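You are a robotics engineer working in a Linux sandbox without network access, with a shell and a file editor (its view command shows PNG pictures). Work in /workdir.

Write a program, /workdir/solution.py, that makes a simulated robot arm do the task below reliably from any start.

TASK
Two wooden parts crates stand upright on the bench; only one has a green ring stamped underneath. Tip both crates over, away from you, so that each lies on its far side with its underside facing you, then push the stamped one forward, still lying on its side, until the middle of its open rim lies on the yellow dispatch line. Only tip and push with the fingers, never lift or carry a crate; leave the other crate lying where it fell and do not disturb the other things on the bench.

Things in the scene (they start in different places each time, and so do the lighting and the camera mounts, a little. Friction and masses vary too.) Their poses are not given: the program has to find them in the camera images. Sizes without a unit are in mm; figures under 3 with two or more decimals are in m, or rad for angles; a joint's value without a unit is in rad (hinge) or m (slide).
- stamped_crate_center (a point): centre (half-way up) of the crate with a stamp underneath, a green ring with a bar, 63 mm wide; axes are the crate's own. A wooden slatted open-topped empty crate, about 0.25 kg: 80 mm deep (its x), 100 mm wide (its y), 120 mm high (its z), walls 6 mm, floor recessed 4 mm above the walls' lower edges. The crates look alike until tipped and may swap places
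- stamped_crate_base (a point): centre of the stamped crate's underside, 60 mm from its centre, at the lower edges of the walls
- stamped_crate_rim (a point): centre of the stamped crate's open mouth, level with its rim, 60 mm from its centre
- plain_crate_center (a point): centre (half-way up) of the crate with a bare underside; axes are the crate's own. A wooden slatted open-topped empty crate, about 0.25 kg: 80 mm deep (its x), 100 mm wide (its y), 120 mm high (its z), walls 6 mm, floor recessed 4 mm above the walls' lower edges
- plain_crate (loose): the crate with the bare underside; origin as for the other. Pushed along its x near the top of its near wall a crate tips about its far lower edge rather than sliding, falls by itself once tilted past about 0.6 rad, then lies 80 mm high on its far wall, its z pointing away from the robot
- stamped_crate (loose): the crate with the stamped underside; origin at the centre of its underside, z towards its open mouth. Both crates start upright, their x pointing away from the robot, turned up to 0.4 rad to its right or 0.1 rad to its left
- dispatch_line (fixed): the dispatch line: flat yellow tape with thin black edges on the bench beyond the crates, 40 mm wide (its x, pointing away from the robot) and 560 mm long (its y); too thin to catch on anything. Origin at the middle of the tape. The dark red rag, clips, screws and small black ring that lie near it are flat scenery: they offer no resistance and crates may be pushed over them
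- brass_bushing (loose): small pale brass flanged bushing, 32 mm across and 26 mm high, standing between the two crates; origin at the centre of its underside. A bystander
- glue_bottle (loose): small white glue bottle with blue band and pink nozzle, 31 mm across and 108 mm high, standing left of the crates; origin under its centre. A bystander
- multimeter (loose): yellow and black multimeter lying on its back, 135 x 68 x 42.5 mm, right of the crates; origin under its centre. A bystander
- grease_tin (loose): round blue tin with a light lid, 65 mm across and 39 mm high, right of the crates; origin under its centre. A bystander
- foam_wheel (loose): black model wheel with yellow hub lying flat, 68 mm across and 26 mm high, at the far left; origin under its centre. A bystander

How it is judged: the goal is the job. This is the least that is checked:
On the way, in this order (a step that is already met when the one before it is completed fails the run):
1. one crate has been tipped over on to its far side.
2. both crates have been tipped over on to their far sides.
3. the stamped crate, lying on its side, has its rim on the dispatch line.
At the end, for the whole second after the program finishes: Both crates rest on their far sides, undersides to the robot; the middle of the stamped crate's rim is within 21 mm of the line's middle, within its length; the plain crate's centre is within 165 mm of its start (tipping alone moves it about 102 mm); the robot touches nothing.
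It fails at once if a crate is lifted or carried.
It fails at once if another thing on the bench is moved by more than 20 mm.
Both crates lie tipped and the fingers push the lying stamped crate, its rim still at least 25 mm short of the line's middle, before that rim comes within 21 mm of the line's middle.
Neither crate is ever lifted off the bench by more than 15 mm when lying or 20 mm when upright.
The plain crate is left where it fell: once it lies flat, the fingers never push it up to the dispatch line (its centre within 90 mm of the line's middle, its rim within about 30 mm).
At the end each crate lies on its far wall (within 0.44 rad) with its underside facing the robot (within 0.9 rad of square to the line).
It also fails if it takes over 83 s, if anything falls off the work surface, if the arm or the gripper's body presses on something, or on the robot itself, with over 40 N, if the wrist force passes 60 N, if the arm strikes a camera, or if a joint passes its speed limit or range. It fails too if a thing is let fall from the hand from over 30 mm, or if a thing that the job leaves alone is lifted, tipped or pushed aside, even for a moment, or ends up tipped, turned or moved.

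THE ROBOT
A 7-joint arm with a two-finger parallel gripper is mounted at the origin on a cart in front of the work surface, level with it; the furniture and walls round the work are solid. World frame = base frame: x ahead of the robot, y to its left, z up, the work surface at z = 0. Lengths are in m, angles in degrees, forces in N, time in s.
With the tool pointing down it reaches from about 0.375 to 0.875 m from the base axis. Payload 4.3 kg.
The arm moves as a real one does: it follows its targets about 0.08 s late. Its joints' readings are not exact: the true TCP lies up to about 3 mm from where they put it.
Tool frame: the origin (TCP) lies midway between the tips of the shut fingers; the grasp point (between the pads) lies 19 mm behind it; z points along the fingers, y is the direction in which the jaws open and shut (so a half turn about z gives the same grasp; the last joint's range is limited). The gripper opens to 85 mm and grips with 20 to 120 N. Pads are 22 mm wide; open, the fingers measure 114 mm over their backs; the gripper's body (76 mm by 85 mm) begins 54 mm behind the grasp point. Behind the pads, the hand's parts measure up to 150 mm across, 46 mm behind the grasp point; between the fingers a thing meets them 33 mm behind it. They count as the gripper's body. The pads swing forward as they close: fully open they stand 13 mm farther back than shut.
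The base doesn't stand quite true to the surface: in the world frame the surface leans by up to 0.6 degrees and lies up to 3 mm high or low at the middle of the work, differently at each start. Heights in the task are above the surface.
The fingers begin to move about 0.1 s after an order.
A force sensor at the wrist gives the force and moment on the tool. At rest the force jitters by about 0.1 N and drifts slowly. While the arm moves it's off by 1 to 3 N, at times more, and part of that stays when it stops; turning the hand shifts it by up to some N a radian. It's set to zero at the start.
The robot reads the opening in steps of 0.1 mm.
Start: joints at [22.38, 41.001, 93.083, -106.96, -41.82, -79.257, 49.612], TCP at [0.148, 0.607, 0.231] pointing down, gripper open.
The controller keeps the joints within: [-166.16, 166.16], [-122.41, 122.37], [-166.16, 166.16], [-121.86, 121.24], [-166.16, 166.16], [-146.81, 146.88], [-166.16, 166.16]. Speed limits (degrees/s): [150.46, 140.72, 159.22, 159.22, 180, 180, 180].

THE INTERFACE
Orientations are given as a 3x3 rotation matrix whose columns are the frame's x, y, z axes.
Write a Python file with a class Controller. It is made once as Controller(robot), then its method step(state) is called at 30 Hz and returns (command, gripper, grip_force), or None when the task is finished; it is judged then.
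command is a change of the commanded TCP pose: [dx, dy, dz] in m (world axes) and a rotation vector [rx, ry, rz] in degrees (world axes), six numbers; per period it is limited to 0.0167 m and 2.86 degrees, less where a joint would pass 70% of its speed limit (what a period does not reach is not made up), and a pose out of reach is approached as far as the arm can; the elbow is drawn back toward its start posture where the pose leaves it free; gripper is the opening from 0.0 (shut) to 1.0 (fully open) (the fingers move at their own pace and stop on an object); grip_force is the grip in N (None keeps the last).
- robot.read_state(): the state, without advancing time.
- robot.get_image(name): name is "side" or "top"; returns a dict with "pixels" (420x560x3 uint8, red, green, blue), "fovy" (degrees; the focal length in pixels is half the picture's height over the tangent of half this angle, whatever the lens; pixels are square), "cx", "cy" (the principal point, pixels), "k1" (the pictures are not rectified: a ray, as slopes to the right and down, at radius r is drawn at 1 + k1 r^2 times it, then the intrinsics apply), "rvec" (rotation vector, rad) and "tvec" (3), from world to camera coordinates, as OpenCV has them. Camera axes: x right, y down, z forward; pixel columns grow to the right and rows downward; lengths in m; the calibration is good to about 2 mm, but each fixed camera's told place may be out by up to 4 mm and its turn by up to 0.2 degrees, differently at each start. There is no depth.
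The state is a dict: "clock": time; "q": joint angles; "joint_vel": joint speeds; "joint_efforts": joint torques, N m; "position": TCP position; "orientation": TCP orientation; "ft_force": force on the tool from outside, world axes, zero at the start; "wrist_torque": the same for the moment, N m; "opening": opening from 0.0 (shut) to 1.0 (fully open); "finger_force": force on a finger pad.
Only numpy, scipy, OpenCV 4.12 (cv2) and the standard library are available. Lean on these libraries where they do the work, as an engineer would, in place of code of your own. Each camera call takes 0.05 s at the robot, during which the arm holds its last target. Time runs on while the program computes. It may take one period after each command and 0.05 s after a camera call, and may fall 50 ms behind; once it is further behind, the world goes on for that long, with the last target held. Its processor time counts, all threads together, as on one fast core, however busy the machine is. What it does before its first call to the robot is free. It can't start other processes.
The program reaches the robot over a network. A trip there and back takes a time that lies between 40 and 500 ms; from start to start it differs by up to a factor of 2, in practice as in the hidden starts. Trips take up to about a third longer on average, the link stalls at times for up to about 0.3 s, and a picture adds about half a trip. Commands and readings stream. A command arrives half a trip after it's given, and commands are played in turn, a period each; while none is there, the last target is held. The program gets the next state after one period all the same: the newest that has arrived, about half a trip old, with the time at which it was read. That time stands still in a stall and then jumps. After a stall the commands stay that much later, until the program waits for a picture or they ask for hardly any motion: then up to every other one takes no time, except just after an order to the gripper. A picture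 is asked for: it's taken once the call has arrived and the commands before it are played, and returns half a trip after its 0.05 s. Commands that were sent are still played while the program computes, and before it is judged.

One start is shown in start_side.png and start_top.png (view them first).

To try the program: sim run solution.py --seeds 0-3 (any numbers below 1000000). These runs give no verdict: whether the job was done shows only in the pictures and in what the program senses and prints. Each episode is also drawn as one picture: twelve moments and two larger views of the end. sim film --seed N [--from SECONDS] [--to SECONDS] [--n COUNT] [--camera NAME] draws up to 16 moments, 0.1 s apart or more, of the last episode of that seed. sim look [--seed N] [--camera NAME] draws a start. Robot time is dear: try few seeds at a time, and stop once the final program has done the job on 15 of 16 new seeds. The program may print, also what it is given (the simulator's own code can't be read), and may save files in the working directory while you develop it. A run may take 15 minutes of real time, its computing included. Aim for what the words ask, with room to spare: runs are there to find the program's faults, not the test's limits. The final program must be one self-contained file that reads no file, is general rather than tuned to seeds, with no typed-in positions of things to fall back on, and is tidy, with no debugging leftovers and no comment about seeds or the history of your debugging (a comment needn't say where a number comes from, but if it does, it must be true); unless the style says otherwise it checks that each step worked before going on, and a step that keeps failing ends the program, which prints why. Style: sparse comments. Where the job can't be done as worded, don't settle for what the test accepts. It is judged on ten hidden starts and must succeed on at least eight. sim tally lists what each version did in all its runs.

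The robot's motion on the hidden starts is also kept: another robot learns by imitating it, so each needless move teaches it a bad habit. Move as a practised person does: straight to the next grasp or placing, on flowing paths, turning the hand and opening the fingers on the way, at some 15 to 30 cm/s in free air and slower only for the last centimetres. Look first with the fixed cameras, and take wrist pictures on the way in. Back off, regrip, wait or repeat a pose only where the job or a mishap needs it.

View /workdir/start_side.png

View /workdir/start_top.png

```bash
cd /workdir; ls -la; sim --help; sim run --help; sim look --help; sim film --help; nproc; python3 -c "import cv2,scipy,numpy;print(cv2.__version__,scipy.__version__,numpy.__version__)"
```

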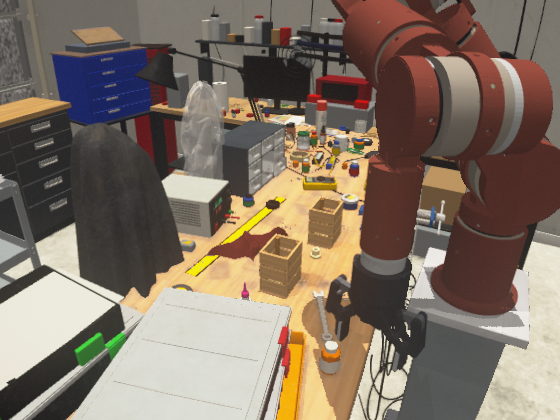

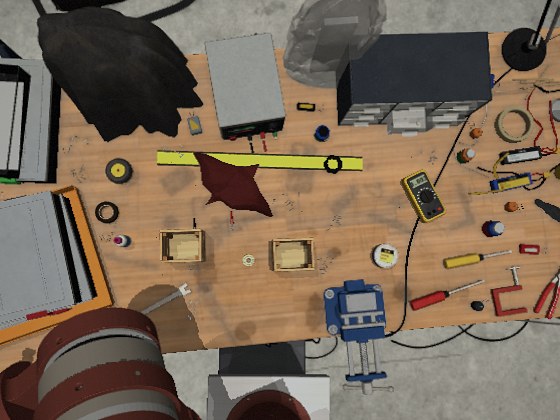

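```text
total 708
drwxr-xr-x  3 agent agent   4096 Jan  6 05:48 .
drwxr-xr-x 23 root  root    4096 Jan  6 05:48 ..
drwxr-xr-x  2 agent agent   4096 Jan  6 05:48 pics
-rw-r--r--  1 agent agent 348354 Jan  1  1970 start_side.png
-rw-r--r--  1 agent agent 357888 Jan  1  1970 start_top.png
usage: sim [-h] {run,look,film,tally} ...

positional arguments:
  {run,look,film,tally}

options:
  -h, --help            show this help message and exit
usage: sim run [-h] [--seeds SEEDS] [--film] program

positional arguments:
  program

options:
  -h, --help     show this help message and exit
  --seeds SEEDS
  --film
usage: sim look [-h] [--seed SEED] [--camera CAMERA]

options:
  -h, --help       show this help message and exit
  --seed SEED
  --camera CAMERA
usage: sim film [-h] [--seed SEED] [--from START] [--to STOP] [--n N]
                [--camera CAMERA]

options:
  -h, --help       show this help message and exit
  --seed SEED
  --from START
  --to STOP
  --n N
  --camera CAMERA
4
4.12.0 1.16.1 2.3.5
```

```bash
cd /workdir; mkdir -p d; cat > probe.py <<'E'
import numpy as np, pickle, time, os
class Controller:
    def __init__(s, robot):
        s.r=robot
        st=robot.read_state()
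        ims={n:robot.get_image(n) for n in("top","side")}
        st2=robot.read_state()
        k=len(os.listdir('/workdir/d'))
        pickle.dump((st,ims),open('/workdir/d/s%d_%d.pkl'%(time.time()*1000,os.getpid()),'wb'))
        print(st, st2['clock'])
        for n in ims: print(n,{k:v for k,v in ims[n].items() if k!='pixels'})
    def step(s,st): return None
E
sim run probe.py --seeds 0-1; ls d pics; sim look --seed 2; sim look --seed 3 --camera top
```

```text
seed 0: ran (1.64 s)
  peaks (forces smoothed over 0.04 s; joint_speed as a share of its limit): {'wrist_N': 0.03, 'joint_speed': 0.0}
  printed:
    {'clock': 0.0, 'q': array([  22.3782053 ,   41.03537834,   93.06960965, -106.97517381,
            -41.81801133,  -79.2616749 ,   49.61566391]), 'joint_vel': array([-0.19163558, -0.07899566, -0.15608698, -0.00665715,  0.0856923 ,
            0.29670623,  0.02626348]), 'joint_efforts': array([-4.00317137e-01, -8.77832666e+01,  2.64491245e+01,  2.91065572e+01,
           -1.64675366e+00, -1.66482618e-02,  1.46248940e-02]), 'position': array([0.14782415, 0.60704049, 0.23093025]), 'orientation': array([[ 2.36571290e-01,  9.71614048e-01, -4.08103818e-04],
           [ 9.71613866e-01, -2.36571516e-01, -6.42935655e-04],
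           [-7.21231053e-04, -2.44419211e-04, -9.99999710e-01]]), 'ft_force': array([0., 0., 0.]), 'wrist_torque': array([-0.0026153 , -0.00169168, -0.00393383]), 'finger_force': 0.0, 'opening': 0.9999531615925058} 0.2667
    top {'fovy': 43.98429141192331, 'cx': 276.90044383689417, 'cy': 207.48257834677094, 'k1': 0.06861820050640668, 'rvec': array([ 2.19001533, -2.17639304,  0.16148576]), 'tvec': array([0.01817853, 0.61006938, 1.34793969])}
    side {'fovy': 52.43783490329321, 'cx': 280.30118740546817, 'cy': 205.06349046374024, 'k1': -0.10581092920137876, 'rvec': array([ 0.56105923, -2.41573792,  1.47461425]), 'tvec': array([0.52135359, 0.20206875, 1.13815793])}
seed 1: ran (1.58 s)
  peaks (forces smoothed over 0.04 s; joint_speed as a share of its limit): {'wrist_N': 0.03, 'joint_speed': 0.0}
  printed:
    {'clock': 0.0, 'q': array([  22.38054735,   41.03688964,   93.06682822, -106.9773973 ,
            -41.81736673,  -79.25615697,   49.61154767]), 'joint_vel': array([-0.16234801, -0.00766417,  0.19294613,  0.15451711,  0.1113252 ,
            0.15514754,  0.08286833]), 'joint_efforts': array([-8.57560756e-01, -1.14264208e+02,  2.06846729e+01,  2.94004751e+01,
           -1.66851009e+00, -1.00168520e-02,  1.43556415e-02]), 'position': array([0.14778874, 0.60704482, 0.23089577]), 'orientation': array([[ 2.36474690e-01,  9.71637534e-01, -4.72752174e-04],
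           [ 9.71637374e-01, -2.36474961e-01, -6.37203022e-04],
           [-7.30924424e-04, -3.08661294e-04, -9.99999685e-01]]), 'ft_force': array([0., 0., 0.]), 'wrist_torque': array([ 0.00388194, -0.00888171,  0.00262774]), 'finger_force': 0.0, 'opening': 0.9999531615925058} 0.2583
    top {'fovy': 43.98429141192331, 'cx': 276.90044383689417, 'cy': 207.48257834677094, 'k1': 0.06861820050640668, 'rvec': array([ 2.18699891, -2.22447714,  0.14005613]), 'tvec': array([0.01167812, 0.57844564, 1.36112808])}
    side {'fovy': 52.43783490329321, 'cx': 280.30118740546817, 'cy': 205.06349046374024, 'k1': -0.10581092920137876, 'rvec': array([ 0.56110692, -2.45026528,  1.46951424]), 'tvec': array([0.51933558, 0.20014026, 1.16043412])}
2 run
d:
s1799214527164_872.pkl
s1799214527226_870.pkl

pics:
picture: /workdir/pics/look_1.png
picture: /workdir/pics/look_2.png
```

```bash
cd /workdir; cat > v.py <<'E'
import pickle,glob,cv2,numpy as np
for i,f in enumerate(sorted(glob.glob('d/*.pkl'))):
    st,ims=pickle.load(open(f,'rb'))
    for n,im in ims.items():
        R=cv2.Rodrigues(im['rvec'])[0]; print(n,-R.T@im['tvec'],R[2])
        p=im['pixels'][...,::-1]
        c=p[120:330,90:420] if n=='top' else p[150:350,150:400]
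        cv2.imwrite(f'pics/z{i}_{n}.png',cv2.resize(c,None,fx=4,fy=4,interpolation=cv2.INTER_CUBIC))
E
python3 v.py
```

View /workdir/pics/look_1.png

View /workdir/pics/z0_top.png

View /workdir/pics/z0_side.png

```text
top [0.47299327 0.07187101 1.39947037] [ 0.07632074 -0.05062325 -0.99579738]
side [0.06339643 1.06285462 0.7229757 ] [ 0.38369835 -0.79433011 -0.47097267]
top [0.45940224 0.07473366 1.40457145] [ 0.10901894 -0.03819957 -0.99330542]
side [0.04001635 1.0533527  0.70490538] [ 0.40773941 -0.79253254 -0.45347629]
```

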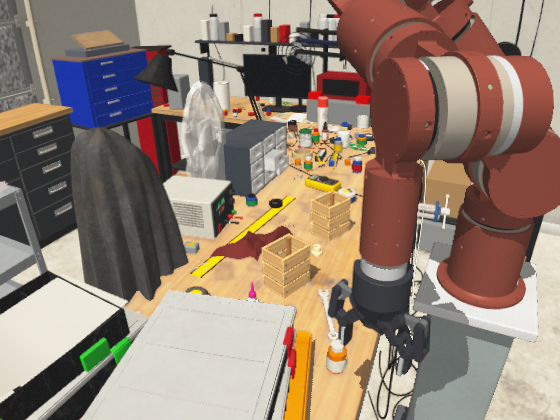

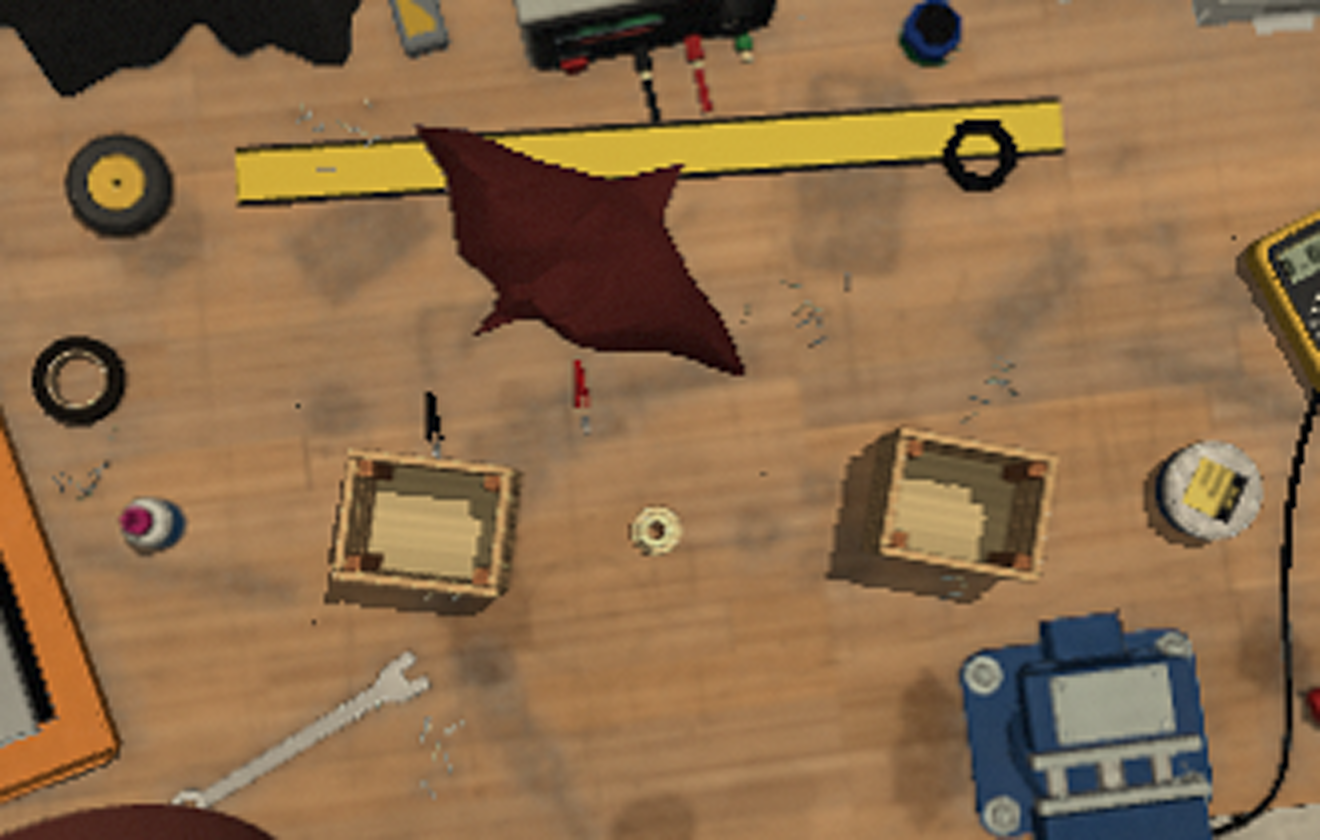

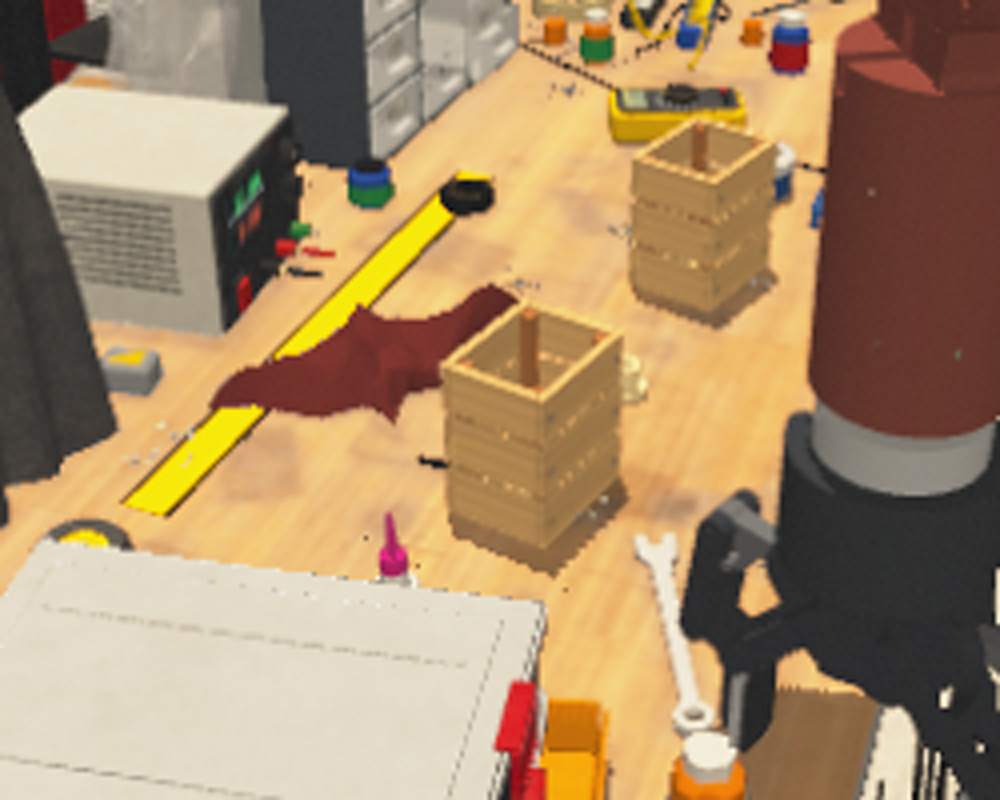

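```bash
cd /workdir; sed -i '/print(/d' probe.py; sim run probe.py --seeds 2-11 | grep seed; cat > v.py <<'E'
import pickle,glob,cv2,numpy as np
def cam(im):
    f=210/np.tan(np.radians(im['fovy'])/2)
    return np.array([[f,0,im['cx']],[0,f,im['cy']],[0,0,1]]),np.array([im['k1'],0,0,0])
def proj(im,P):
    K,d=cam(im); return cv2.projectPoints(P.reshape(-1,3),im['rvec'],im['tvec'],K,d)[0].reshape(P.shape[:-1]+(2,))
def rect(im,z,res=.002):
    X,Y=np.meshgrid(np.arange(.9,.3,-res),np.arange(.55,-.35,-res),indexing='ij')
    uv=proj(im,np.dstack([X,Y,X*0+z])).astype(np.float32)
    return cv2.remap(im['pixels'],uv,None,cv2.INTER_CUBIC)
if __name__=='__main__':
  T=[];H=[]
  for i,f in enumerate(sorted(glob.glob('d/*.pkl'))):
    st,ims=pickle.load(open(f,'rb'))
    r=rect(ims['top'],0.); T.append(r[...,::-1])
    h=cv2.cvtColor(r.astype(np.float32)/255,cv2.COLOR_RGB2HSV)[...,0]
    H.append(cv2.applyColorMap(np.clip((h-20)*8,0,255).astype(np.uint8),cv2.COLORMAP_TURBO))
  for n,A in(('T',T),('H',H)):cv2.imwrite(f'pics/{n}.png',np.vstack([np.hstack(A[i:i+3]) for i in range(0,12,3)]))
E
python3 v.py
```

View /workdir/pics/T.png

View /workdir/pics/H.png

```text
seed 2: ran (1.69 s)
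seed 3: ran (1.56 s)
seed 4: ran (1.55 s)
seed 5: ran (1.78 s)
seed 6: ran (1.61 s)
seed 7: ran (1.53 s)
seed 8: ran (1.56 s)
seed 9: ran (1.62 s)
seed 10: ran (1.58 s)
seed 11: ran (1.52 s)
```

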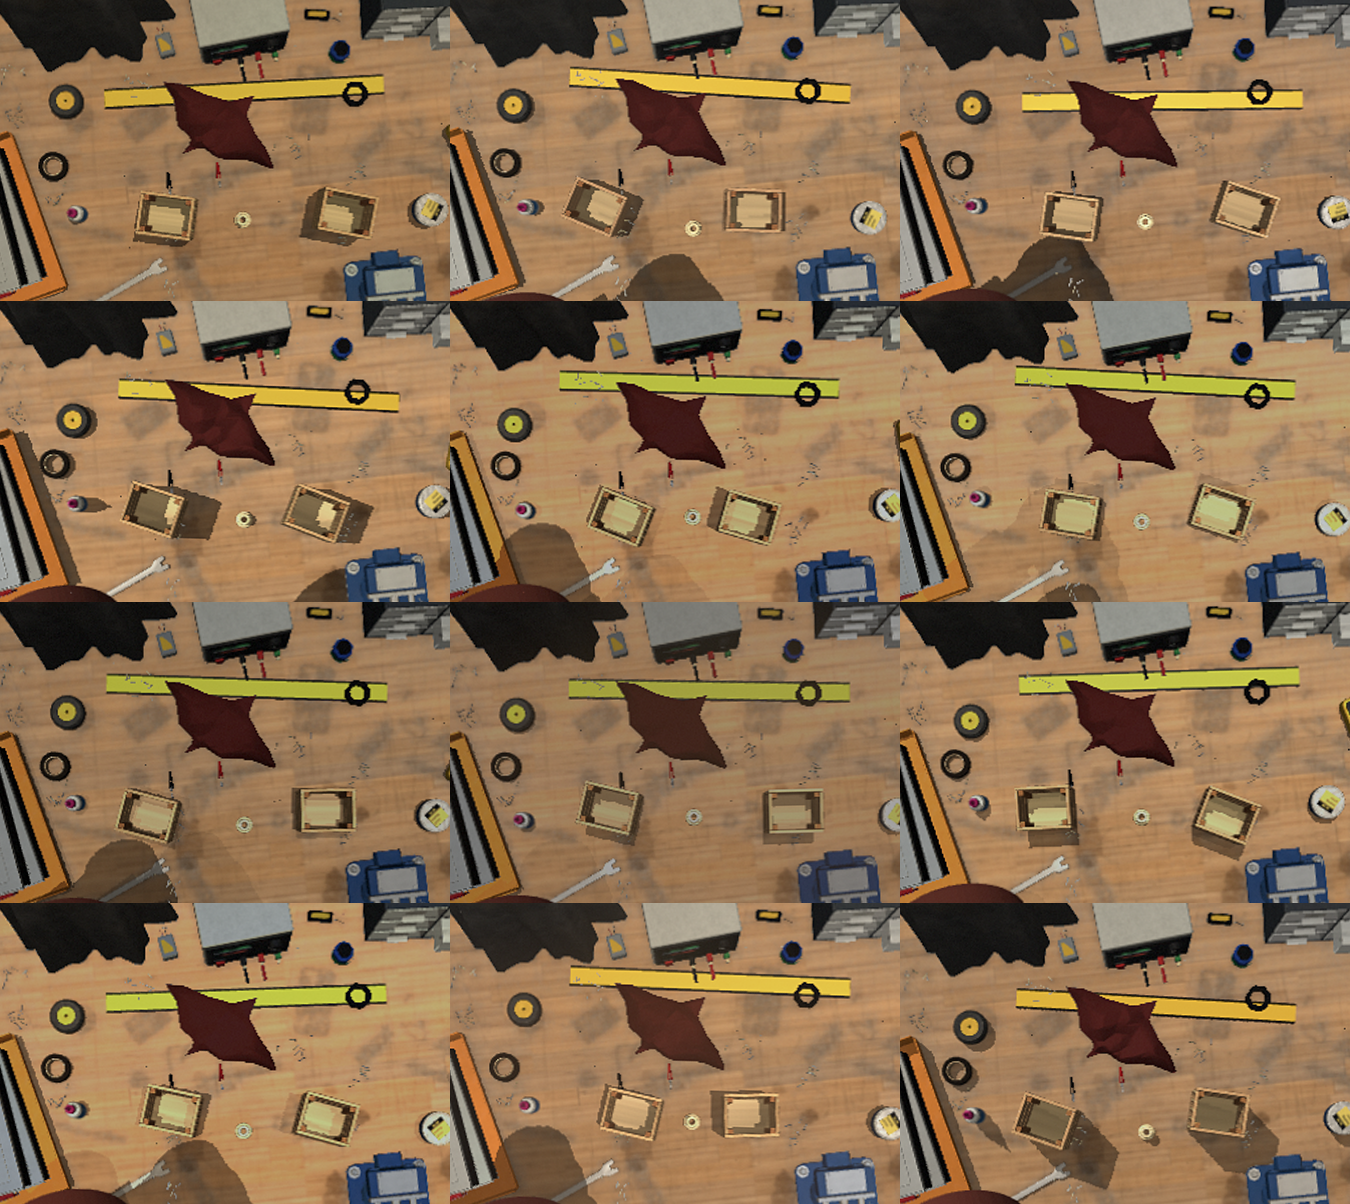

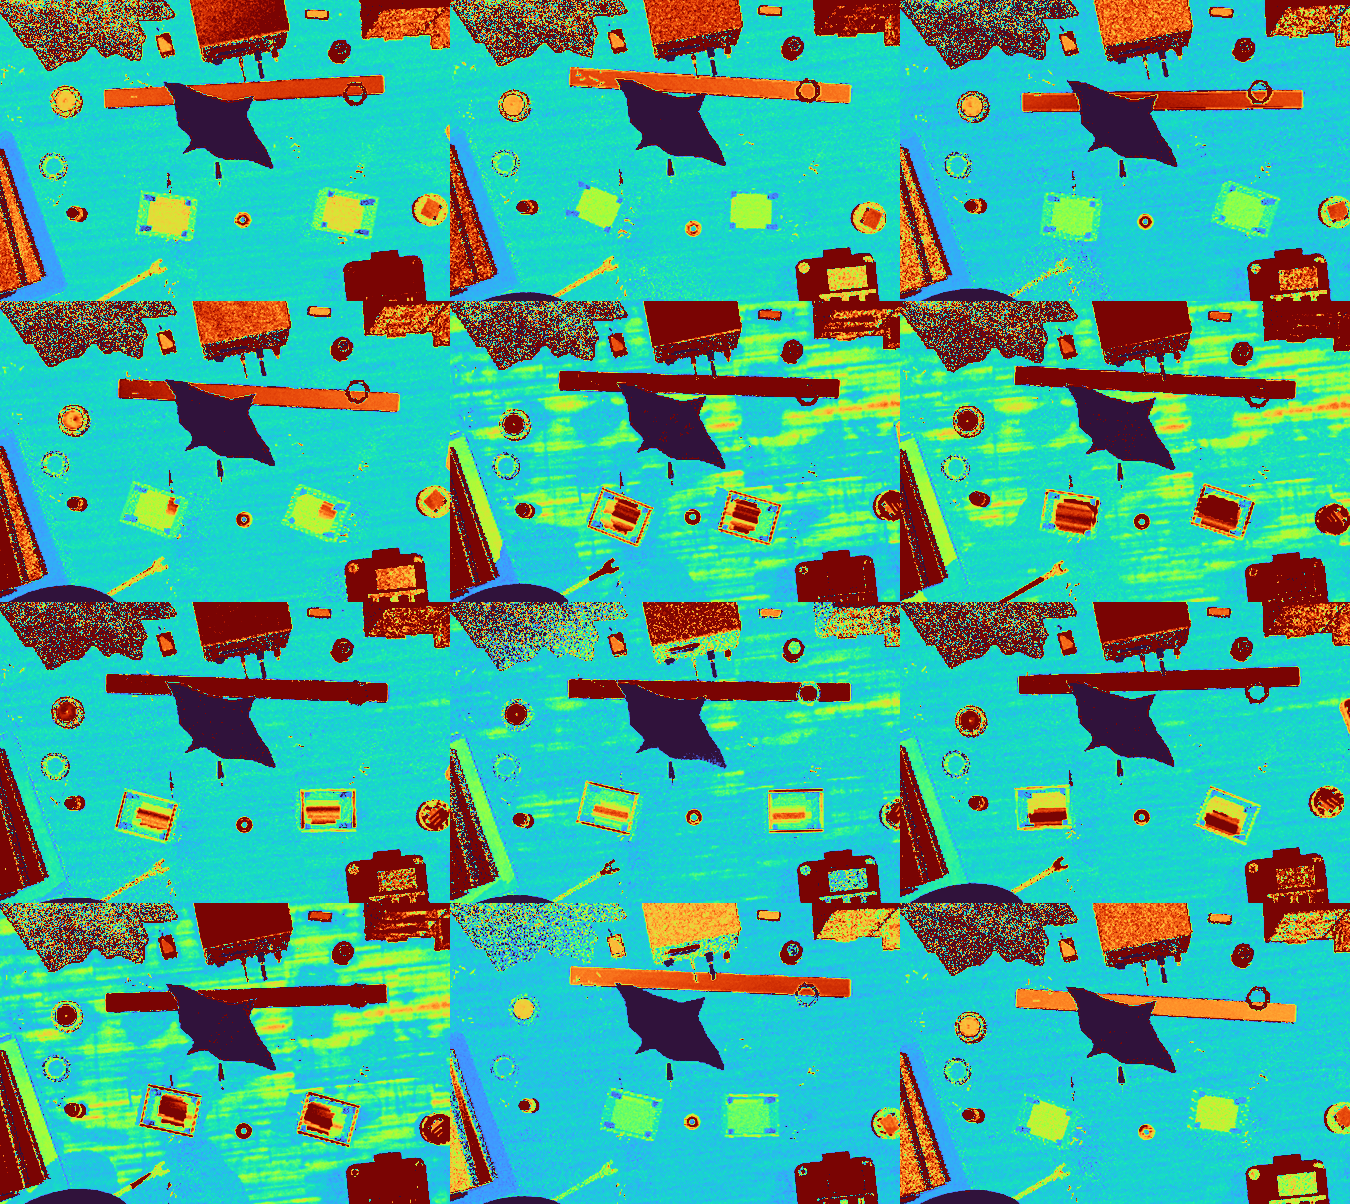

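```bash
cd /workdir; cat > vis.py <<'E'
import cv2
import numpy as np
from scipy.ndimage import map_coordinates, uniform_filter1d
from scipy.optimize import minimize
from scipy.spatial.transform import Rotation, Slerp

DEPTH, WIDTH, HEIGHT, WALL, RECESS = 0.080, 0.100, 0.120, 0.006, 0.004
LINE_LENGTH = 0.560
CELL = 0.002
UP = np.array([0.0, 0.0, 1.0])


class Failure(Exception):
    pass


def place(pose, local):
    """World points of points given in the frame of a bench pose (x, y, yaw)."""
    return Rotation.from_rotvec(pose[2] * UP).apply(local) + [pose[0], pose[1], 0.0]


class Picture:
    def __init__(self, image):
        self.rgb = image["pixels"].astype(np.float32)
        self.rotation = cv2.Rodrigues(np.asarray(image["rvec"], float))[0]
        self.shift = np.ravel(image["tvec"])
        self.focal = len(self.rgb) / 2 / np.tan(np.radians(image["fovy"]) / 2)
        self.centre = np.array([image["cx"], image["cy"]])
        self.k1 = image["k1"]

    def project(self, points):
        rays = points @ self.rotation.T + self.shift
        slopes = rays[..., :2] / rays[..., 2:]
        return self.centre + self.focal * slopes * (1 + self.k1 * (slopes ** 2).sum(-1, keepdims=True))

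    def colours(self, grid):
        return cv2.remap(self.rgb, self.project(grid).astype(np.float32), None, cv2.INTER_LINEAR,
                         borderMode=cv2.BORDER_REPLICATE)


def level_grid(xs, ys, z):
    x, y = np.meshgrid(np.arange(*xs, CELL), np.arange(*ys, CELL), indexing="ij")
    return np.dstack([x, y, np.full_like(x, z)])


def outline(depth, width, z, count=16):
    """Points along the four sides of a level rectangle, and their outward normals."""
    t = np.linspace(-0.85, 0.85, count)[:, None]
    normals = np.array([[1.0, 0, 0], [0, 1, 0], [-1, 0, 0], [0, -1, 0]])
    points = [(n + t * np.cross(UP, n)) * [depth / 2, width / 2, 0] + z * UP for n in normals]
    return np.array(points), np.repeat(normals[:, None], count, axis=1)


def refine(score, pose):
    steps = np.vstack([np.zeros(3), np.diag([0.002, 0.002, 0.03])])
    fit = minimize(lambda p: -score(p), pose, method="Nelder-Mead",
                   options=dict(initial_simplex=pose + steps, xatol=1e-3, fatol=1e-3, maxfev=120))
    return fit.x, -fit.fun


def find_upright(top, xs=(0.30, 0.70), ys=(-0.35, 0.45)):
    """Poses of the upright crates, left first: a thin bright rim round a darker inside."""
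    grid = level_grid(xs, ys, HEIGHT)
    grey = np.log(top.colours(grid).mean(-1) + 10)
    ridge = np.minimum(cv2.morphologyEx(grey, cv2.MORPH_TOPHAT, np.ones((6, 6), np.uint8)), 0.25)
    rim, normals = outline(DEPTH - WALL, WIDTH - WALL, HEIGHT)
    return grid, grey, ridge
E
cat > t1.py <<'E'
from vis import *
import pickle,glob
A=[]
for f in sorted(glob.glob('d/s*.pkl')):
    st,ims=pickle.load(open(f,'rb'))
    top=Picture(ims['top'])
    g=level_grid((.39,.57),(-.22,.36),.12)
    A.append(cv2.resize(top.colours(g)[::-1,::-1,::-1],None,fx=2.5,fy=2.5,interpolation=cv2.INTER_CUBIC))
cv2.imwrite('pics/T.png',np.vstack([np.hstack(A[i:i+2]) for i in range(0,12,2)]))
E
python3 t1.py
```

View /workdir/pics/T.png

```text
[ WARN:0@0.702] global loadsave.cpp:1063 imwrite_ Unsupported depth image for selected encoder is fallbacked to CV_8U.
```

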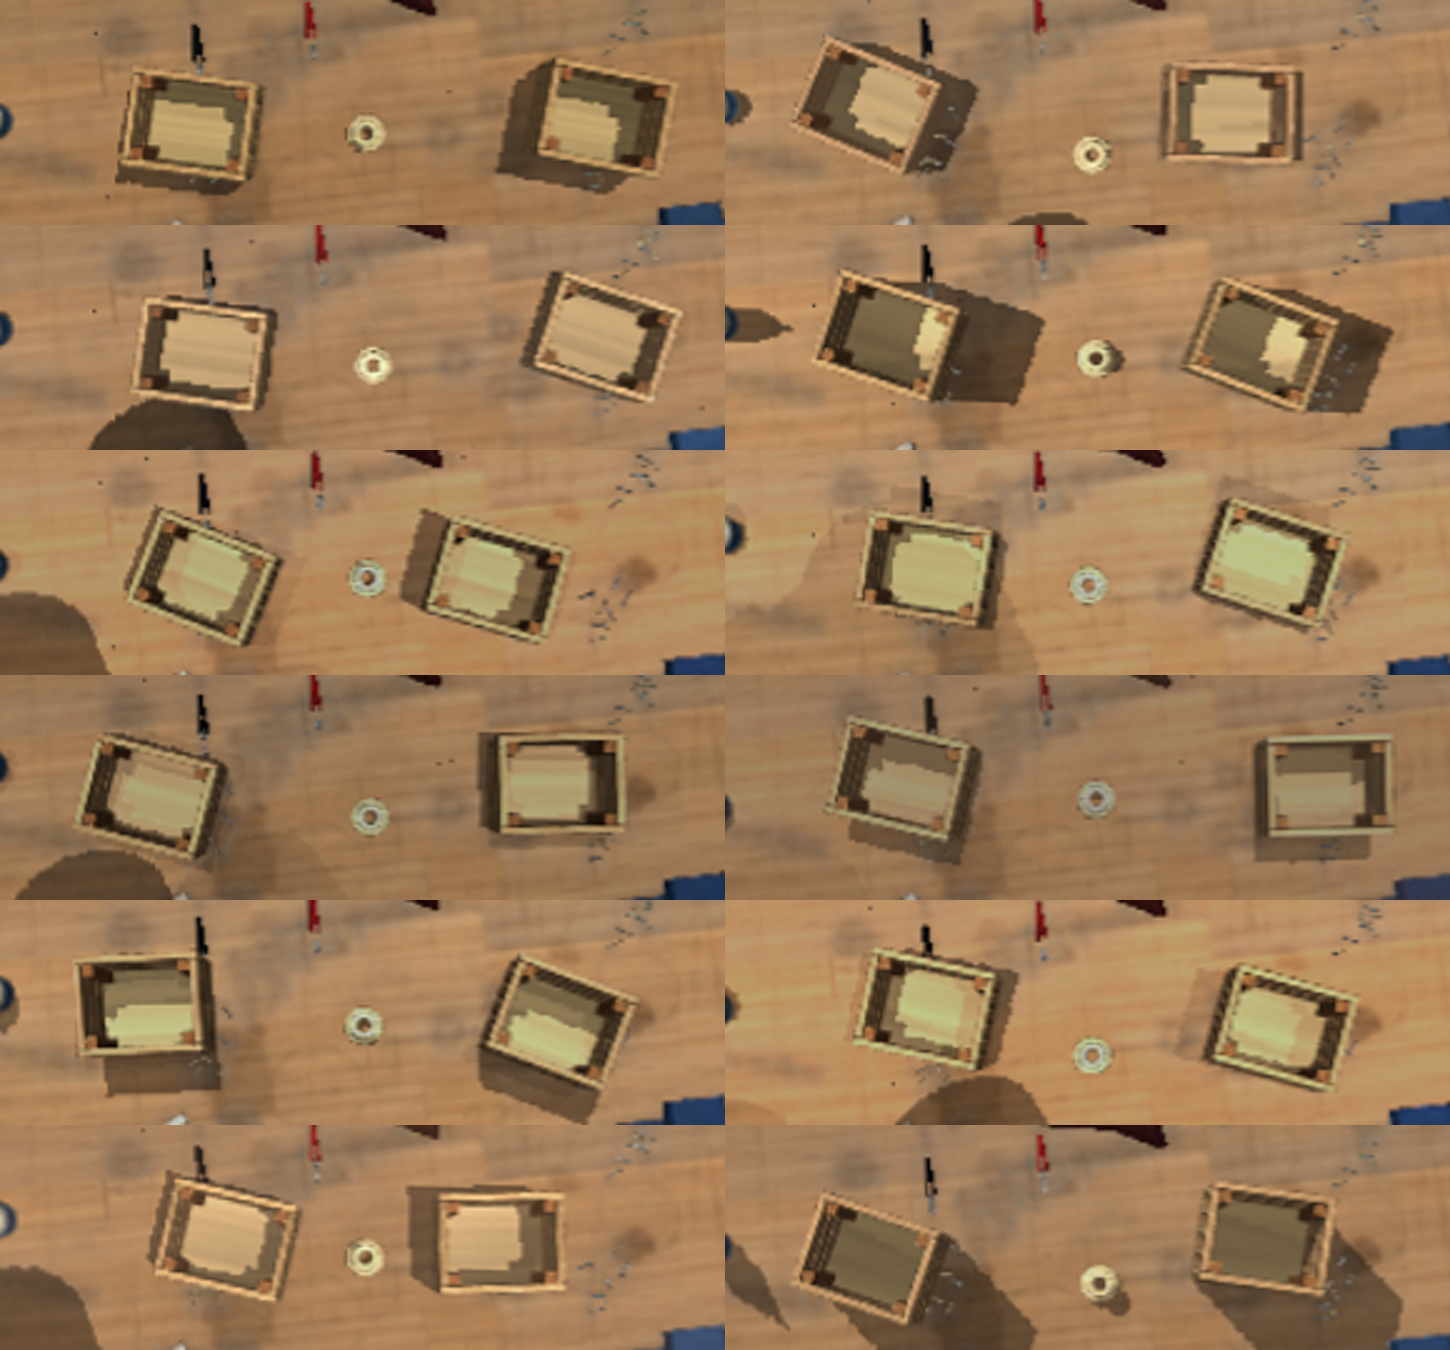

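```bash
cd /workdir; python3 - <<'E'
s=open('vis.py').read()
s=s[:s.index('def find_upright')]
s=s.replace('''    return Rotation.from_rotvec(pose[2] * UP).apply(local) + [pose[0], pose[1], 0.0]
''','''    c, s = np.cos(pose[2]), np.sin(pose[2])
    return np.asarray(local) @ np.array([[c, s, 0], [-s, c, 0], [0, 0, 1]]) + [pose[0], pose[1], 0.0]
''')
s+='''def stencil(points, yaw, half=42):
    """A kernel that averages a level grid over the given points, turned by yaw."""
    cells = np.round(place((0, 0, yaw), points.reshape(-1, 3))[:, :2] / CELL).astype(int) + half
    kernel = np.zeros((2 * half + 1, 2 * half + 1), np.float32)
    np.add.at(kernel, tuple(cells.T), 1 / len(cells))
    return kernel


RIM, RIM_NORMALS = outline(DEPTH - WALL, WIDTH - WALL, HEIGHT)


def rim_contrast(top, pose):
    """How much brighter an upright crate's rim at this pose is than what lies either side."""
    rim, inside, outside = (np.log(top.colours(place(pose, RIM + d * RIM_NORMALS)).mean(-1) + 10)
                            for d in (0, -WALL, WALL))
    return np.tanh((rim - inside) / 0.5).mean() + 0.5 * np.tanh((rim - outside) / 0.5).mean()


def find_upright(top):
    """Poses of the two upright crates, the left one first."""
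    grid = level_grid((0.30, 0.70), (-0.35, 0.50), HEIGHT)
    grey = np.log(top.colours(grid).mean(-1) + 10)
    ridges = np.minimum(cv2.morphologyEx(grey, cv2.MORPH_TOPHAT, np.ones((7, 7), np.uint8)), 0.3)
    yaws = np.arange(-0.55, 0.3, 0.06)
    match = np.array([cv2.filter2D(ridges, -1, stencil(RIM, yaw) - stencil(RIM - WALL * RIM_NORMALS, yaw))
                      for yaw in yaws])
    found = []
    for _ in range(4):
        k, i, j = np.unravel_index(match.argmax(), match.shape)
        found.append(refine(lambda p: rim_contrast(top, p), np.array([*grid[i, j, :2], yaws[k]])))
        match[:, np.linalg.norm(grid - grid[i, j], axis=-1) < DEPTH] = -1
    found.sort(key=lambda f: -f[1])
    return found


def find_line(top):
    """Pose of the middle of the dispatch line, its x across the tape."""
    grid = level_grid((0.50, 0.95), (-0.45, 0.65), 0.0)
    hue, saturation, value = cv2.split(cv2.cvtColor(top.colours(grid), cv2.COLOR_RGB2HSV))
    yellow = ((hue > 38) & (hue < 85) & (saturation > 0.5) & (value > 80)).astype(np.uint8)
    points = grid[yellow > 0][:, :2]
    best = (0, 0.0, 0.0)
    for yaw in np.arange(-0.3, 0.3, 0.01):
        counts, edges = np.histogram(points @ [np.cos(yaw), np.sin(yaw)], bins=400, range=(0.3, 1.1))
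        band = np.convolve(counts, np.ones(17), "same")
        best = max(best, (band.max(), yaw, edges[band.argmax()] + CELL / 2))
    _, yaw, offset = best
    tape = (yellow > 0) & (np.abs(grid[..., :2] @ [np.cos(yaw), np.sin(yaw)] - offset) < 0.024)
    widths = tape.sum(0)
    whole = np.abs(widths - np.median(widths[widths > 10])) <= 1
    middles = (grid * tape[..., None]).sum(0)[whole, :2] / widths[whole, None]
    dx, dy, x, y = cv2.fitLine(middles.astype(np.float32), cv2.DIST_HUBER, CELL, 1e-4, 1e-4).ravel()
    return x, y, -np.arctan(dx/dy), whole.sum(), np.median(widths[widths > 10]), middles[[0,-1],1], yellow
'''
open('vis.py','w').write(s)
E
cat > t1.py <<'E'
from vis import *
import pickle,glob,time
np.set_printoptions(precision=3,suppress=True)
A=[];Y=[]
for f in sorted(glob.glob('d/s*.pkl')):
    st,ims=pickle.load(open(f,'rb'))
    top=Picture(ims['top'])
    t=time.process_time();F=find_upright(top);t1=time.process_time();L=find_line(top);t2=time.process_time()
    print([(p,round(float(s),2)) for p,s in F[:2]],np.round([s for p,s in F[2:]],2),np.array(L[:5]),L[5],round(t1-t,2),round(t2-t1,2))
    Y.append(L[-1][::-1,::-1]*255)
    im=cv2.resize(ims['top']['pixels'][...,::-1],None,fx=3,fy=3,interpolation=cv2.INTER_CUBIC)
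    for p,s in F[:2]:
        for u in top.project(place(p,RIM)).reshape(-1,2): cv2.circle(im,tuple(int(round(a)) for a in u*3+1),1,(255,0,0))
    A.append(im[600:900,400:1100])
cv2.imwrite('pics/T.png',np.vstack([np.hstack(A[i:i+3]) for i in range(0,12,3)]))
cv2.imwrite('pics/H.png',np.vstack([np.hstack(Y[i:i+3]) for i in range(0,12,3)]))
E
python3 t1.py
```

View /workdir/pics/T.png

View /workdir/pics/H.png

```text
[(array([ 0.47 ,  0.207, -0.136]), 1.13), (array([ 0.474, -0.127, -0.192]), 0.94)] [0.59 0.03] [  0.712   0.174   0.052 196.     17.   ] [-0.216  0.43 ] 0.24 0.04
[(array([ 0.478, -0.046, -0.031]), 1.06), (array([ 0.485,  0.248, -0.406]), 0.86)] [0.56 0.24] [  0.733   0.074  -0.063 213.     17.   ] [-0.248  0.31 ] 0.22 0.03
[(array([ 0.466,  0.2  , -0.136]), 1.08), (array([ 0.479, -0.127, -0.314]), 1.03)] [0.59 0.3 ] [  0.7   -0.04   0.01 183.    17.  ] [-0.372  0.418] 0.21 0.03
[(array([ 0.474, -0.072, -0.367]), 1.14), (array([ 0.477,  0.22 , -0.337]), 0.54)] [0.26 0.15] [  0.711   0.004  -0.051 164.     17.   ] [-0.246  0.314] 0.18 0.03
[(array([ 0.466,  0.198, -0.374]), 1.06), (array([ 0.465, -0.04 , -0.276]), 0.92)] [0.42 0.29] [  0.733   0.019  -0.03  205.     17.   ] [-0.226  0.332] 0.22 0.03
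[(array([ 0.475,  0.201, -0.173]), 0.88), (array([ 0.479, -0.082, -0.303]), 0.87)] [0.32 0.28] [  0.738   0.041  -0.054 219.     17.   ] [-0.238  0.318] 0.19 0.03
[(array([ 0.482, -0.091,  0.016]), 1.08), (array([ 0.471,  0.243, -0.255]), 1.0)] [0.62 0.22] [  0.729   0.049  -0.033 200.     17.   ] [-0.222  0.338] 0.19 0.03
[(array([ 0.486,  0.221, -0.239]), 0.95), (array([ 0.481, -0.126,  0.018]), 0.92)] [0.49 0.32] [  0.724   0.008  -0.013 194.     16.   ] [-0.248  0.312] 0.19 0.03
[(array([ 0.472, -0.091, -0.37 ]), 1.0), (array([0.486, 0.25 , 0.067]), 0.93)] [0.59 0.32] [  0.744   0.026   0.032 210.     16.   ] [-0.246  0.312] 0.22 0.03
[(array([ 0.467, -0.09 , -0.261]), 1.03), (array([ 0.482,  0.2  , -0.215]), 1.02)] [0.63 0.38] [  0.711   0.056   0.033 170.     17.   ] [-0.222  0.338] 0.23 0.04
[(array([ 0.477,  0.179, -0.242]), 1.1), (array([ 0.475, -0.043,  0.011]), 0.94)] [0.38 0.28] [  0.742  -0.002  -0.045 230.     17.   ] [-0.248  0.308] 0.24 0.04
[(array([ 0.463,  0.248, -0.343]), 1.1), (array([ 0.479, -0.076, -0.142]), 1.08)] [0.5  0.08] [  0.694   0.01   -0.056 164.     17.   ] [-0.238  0.316] 0.21 0.03
```

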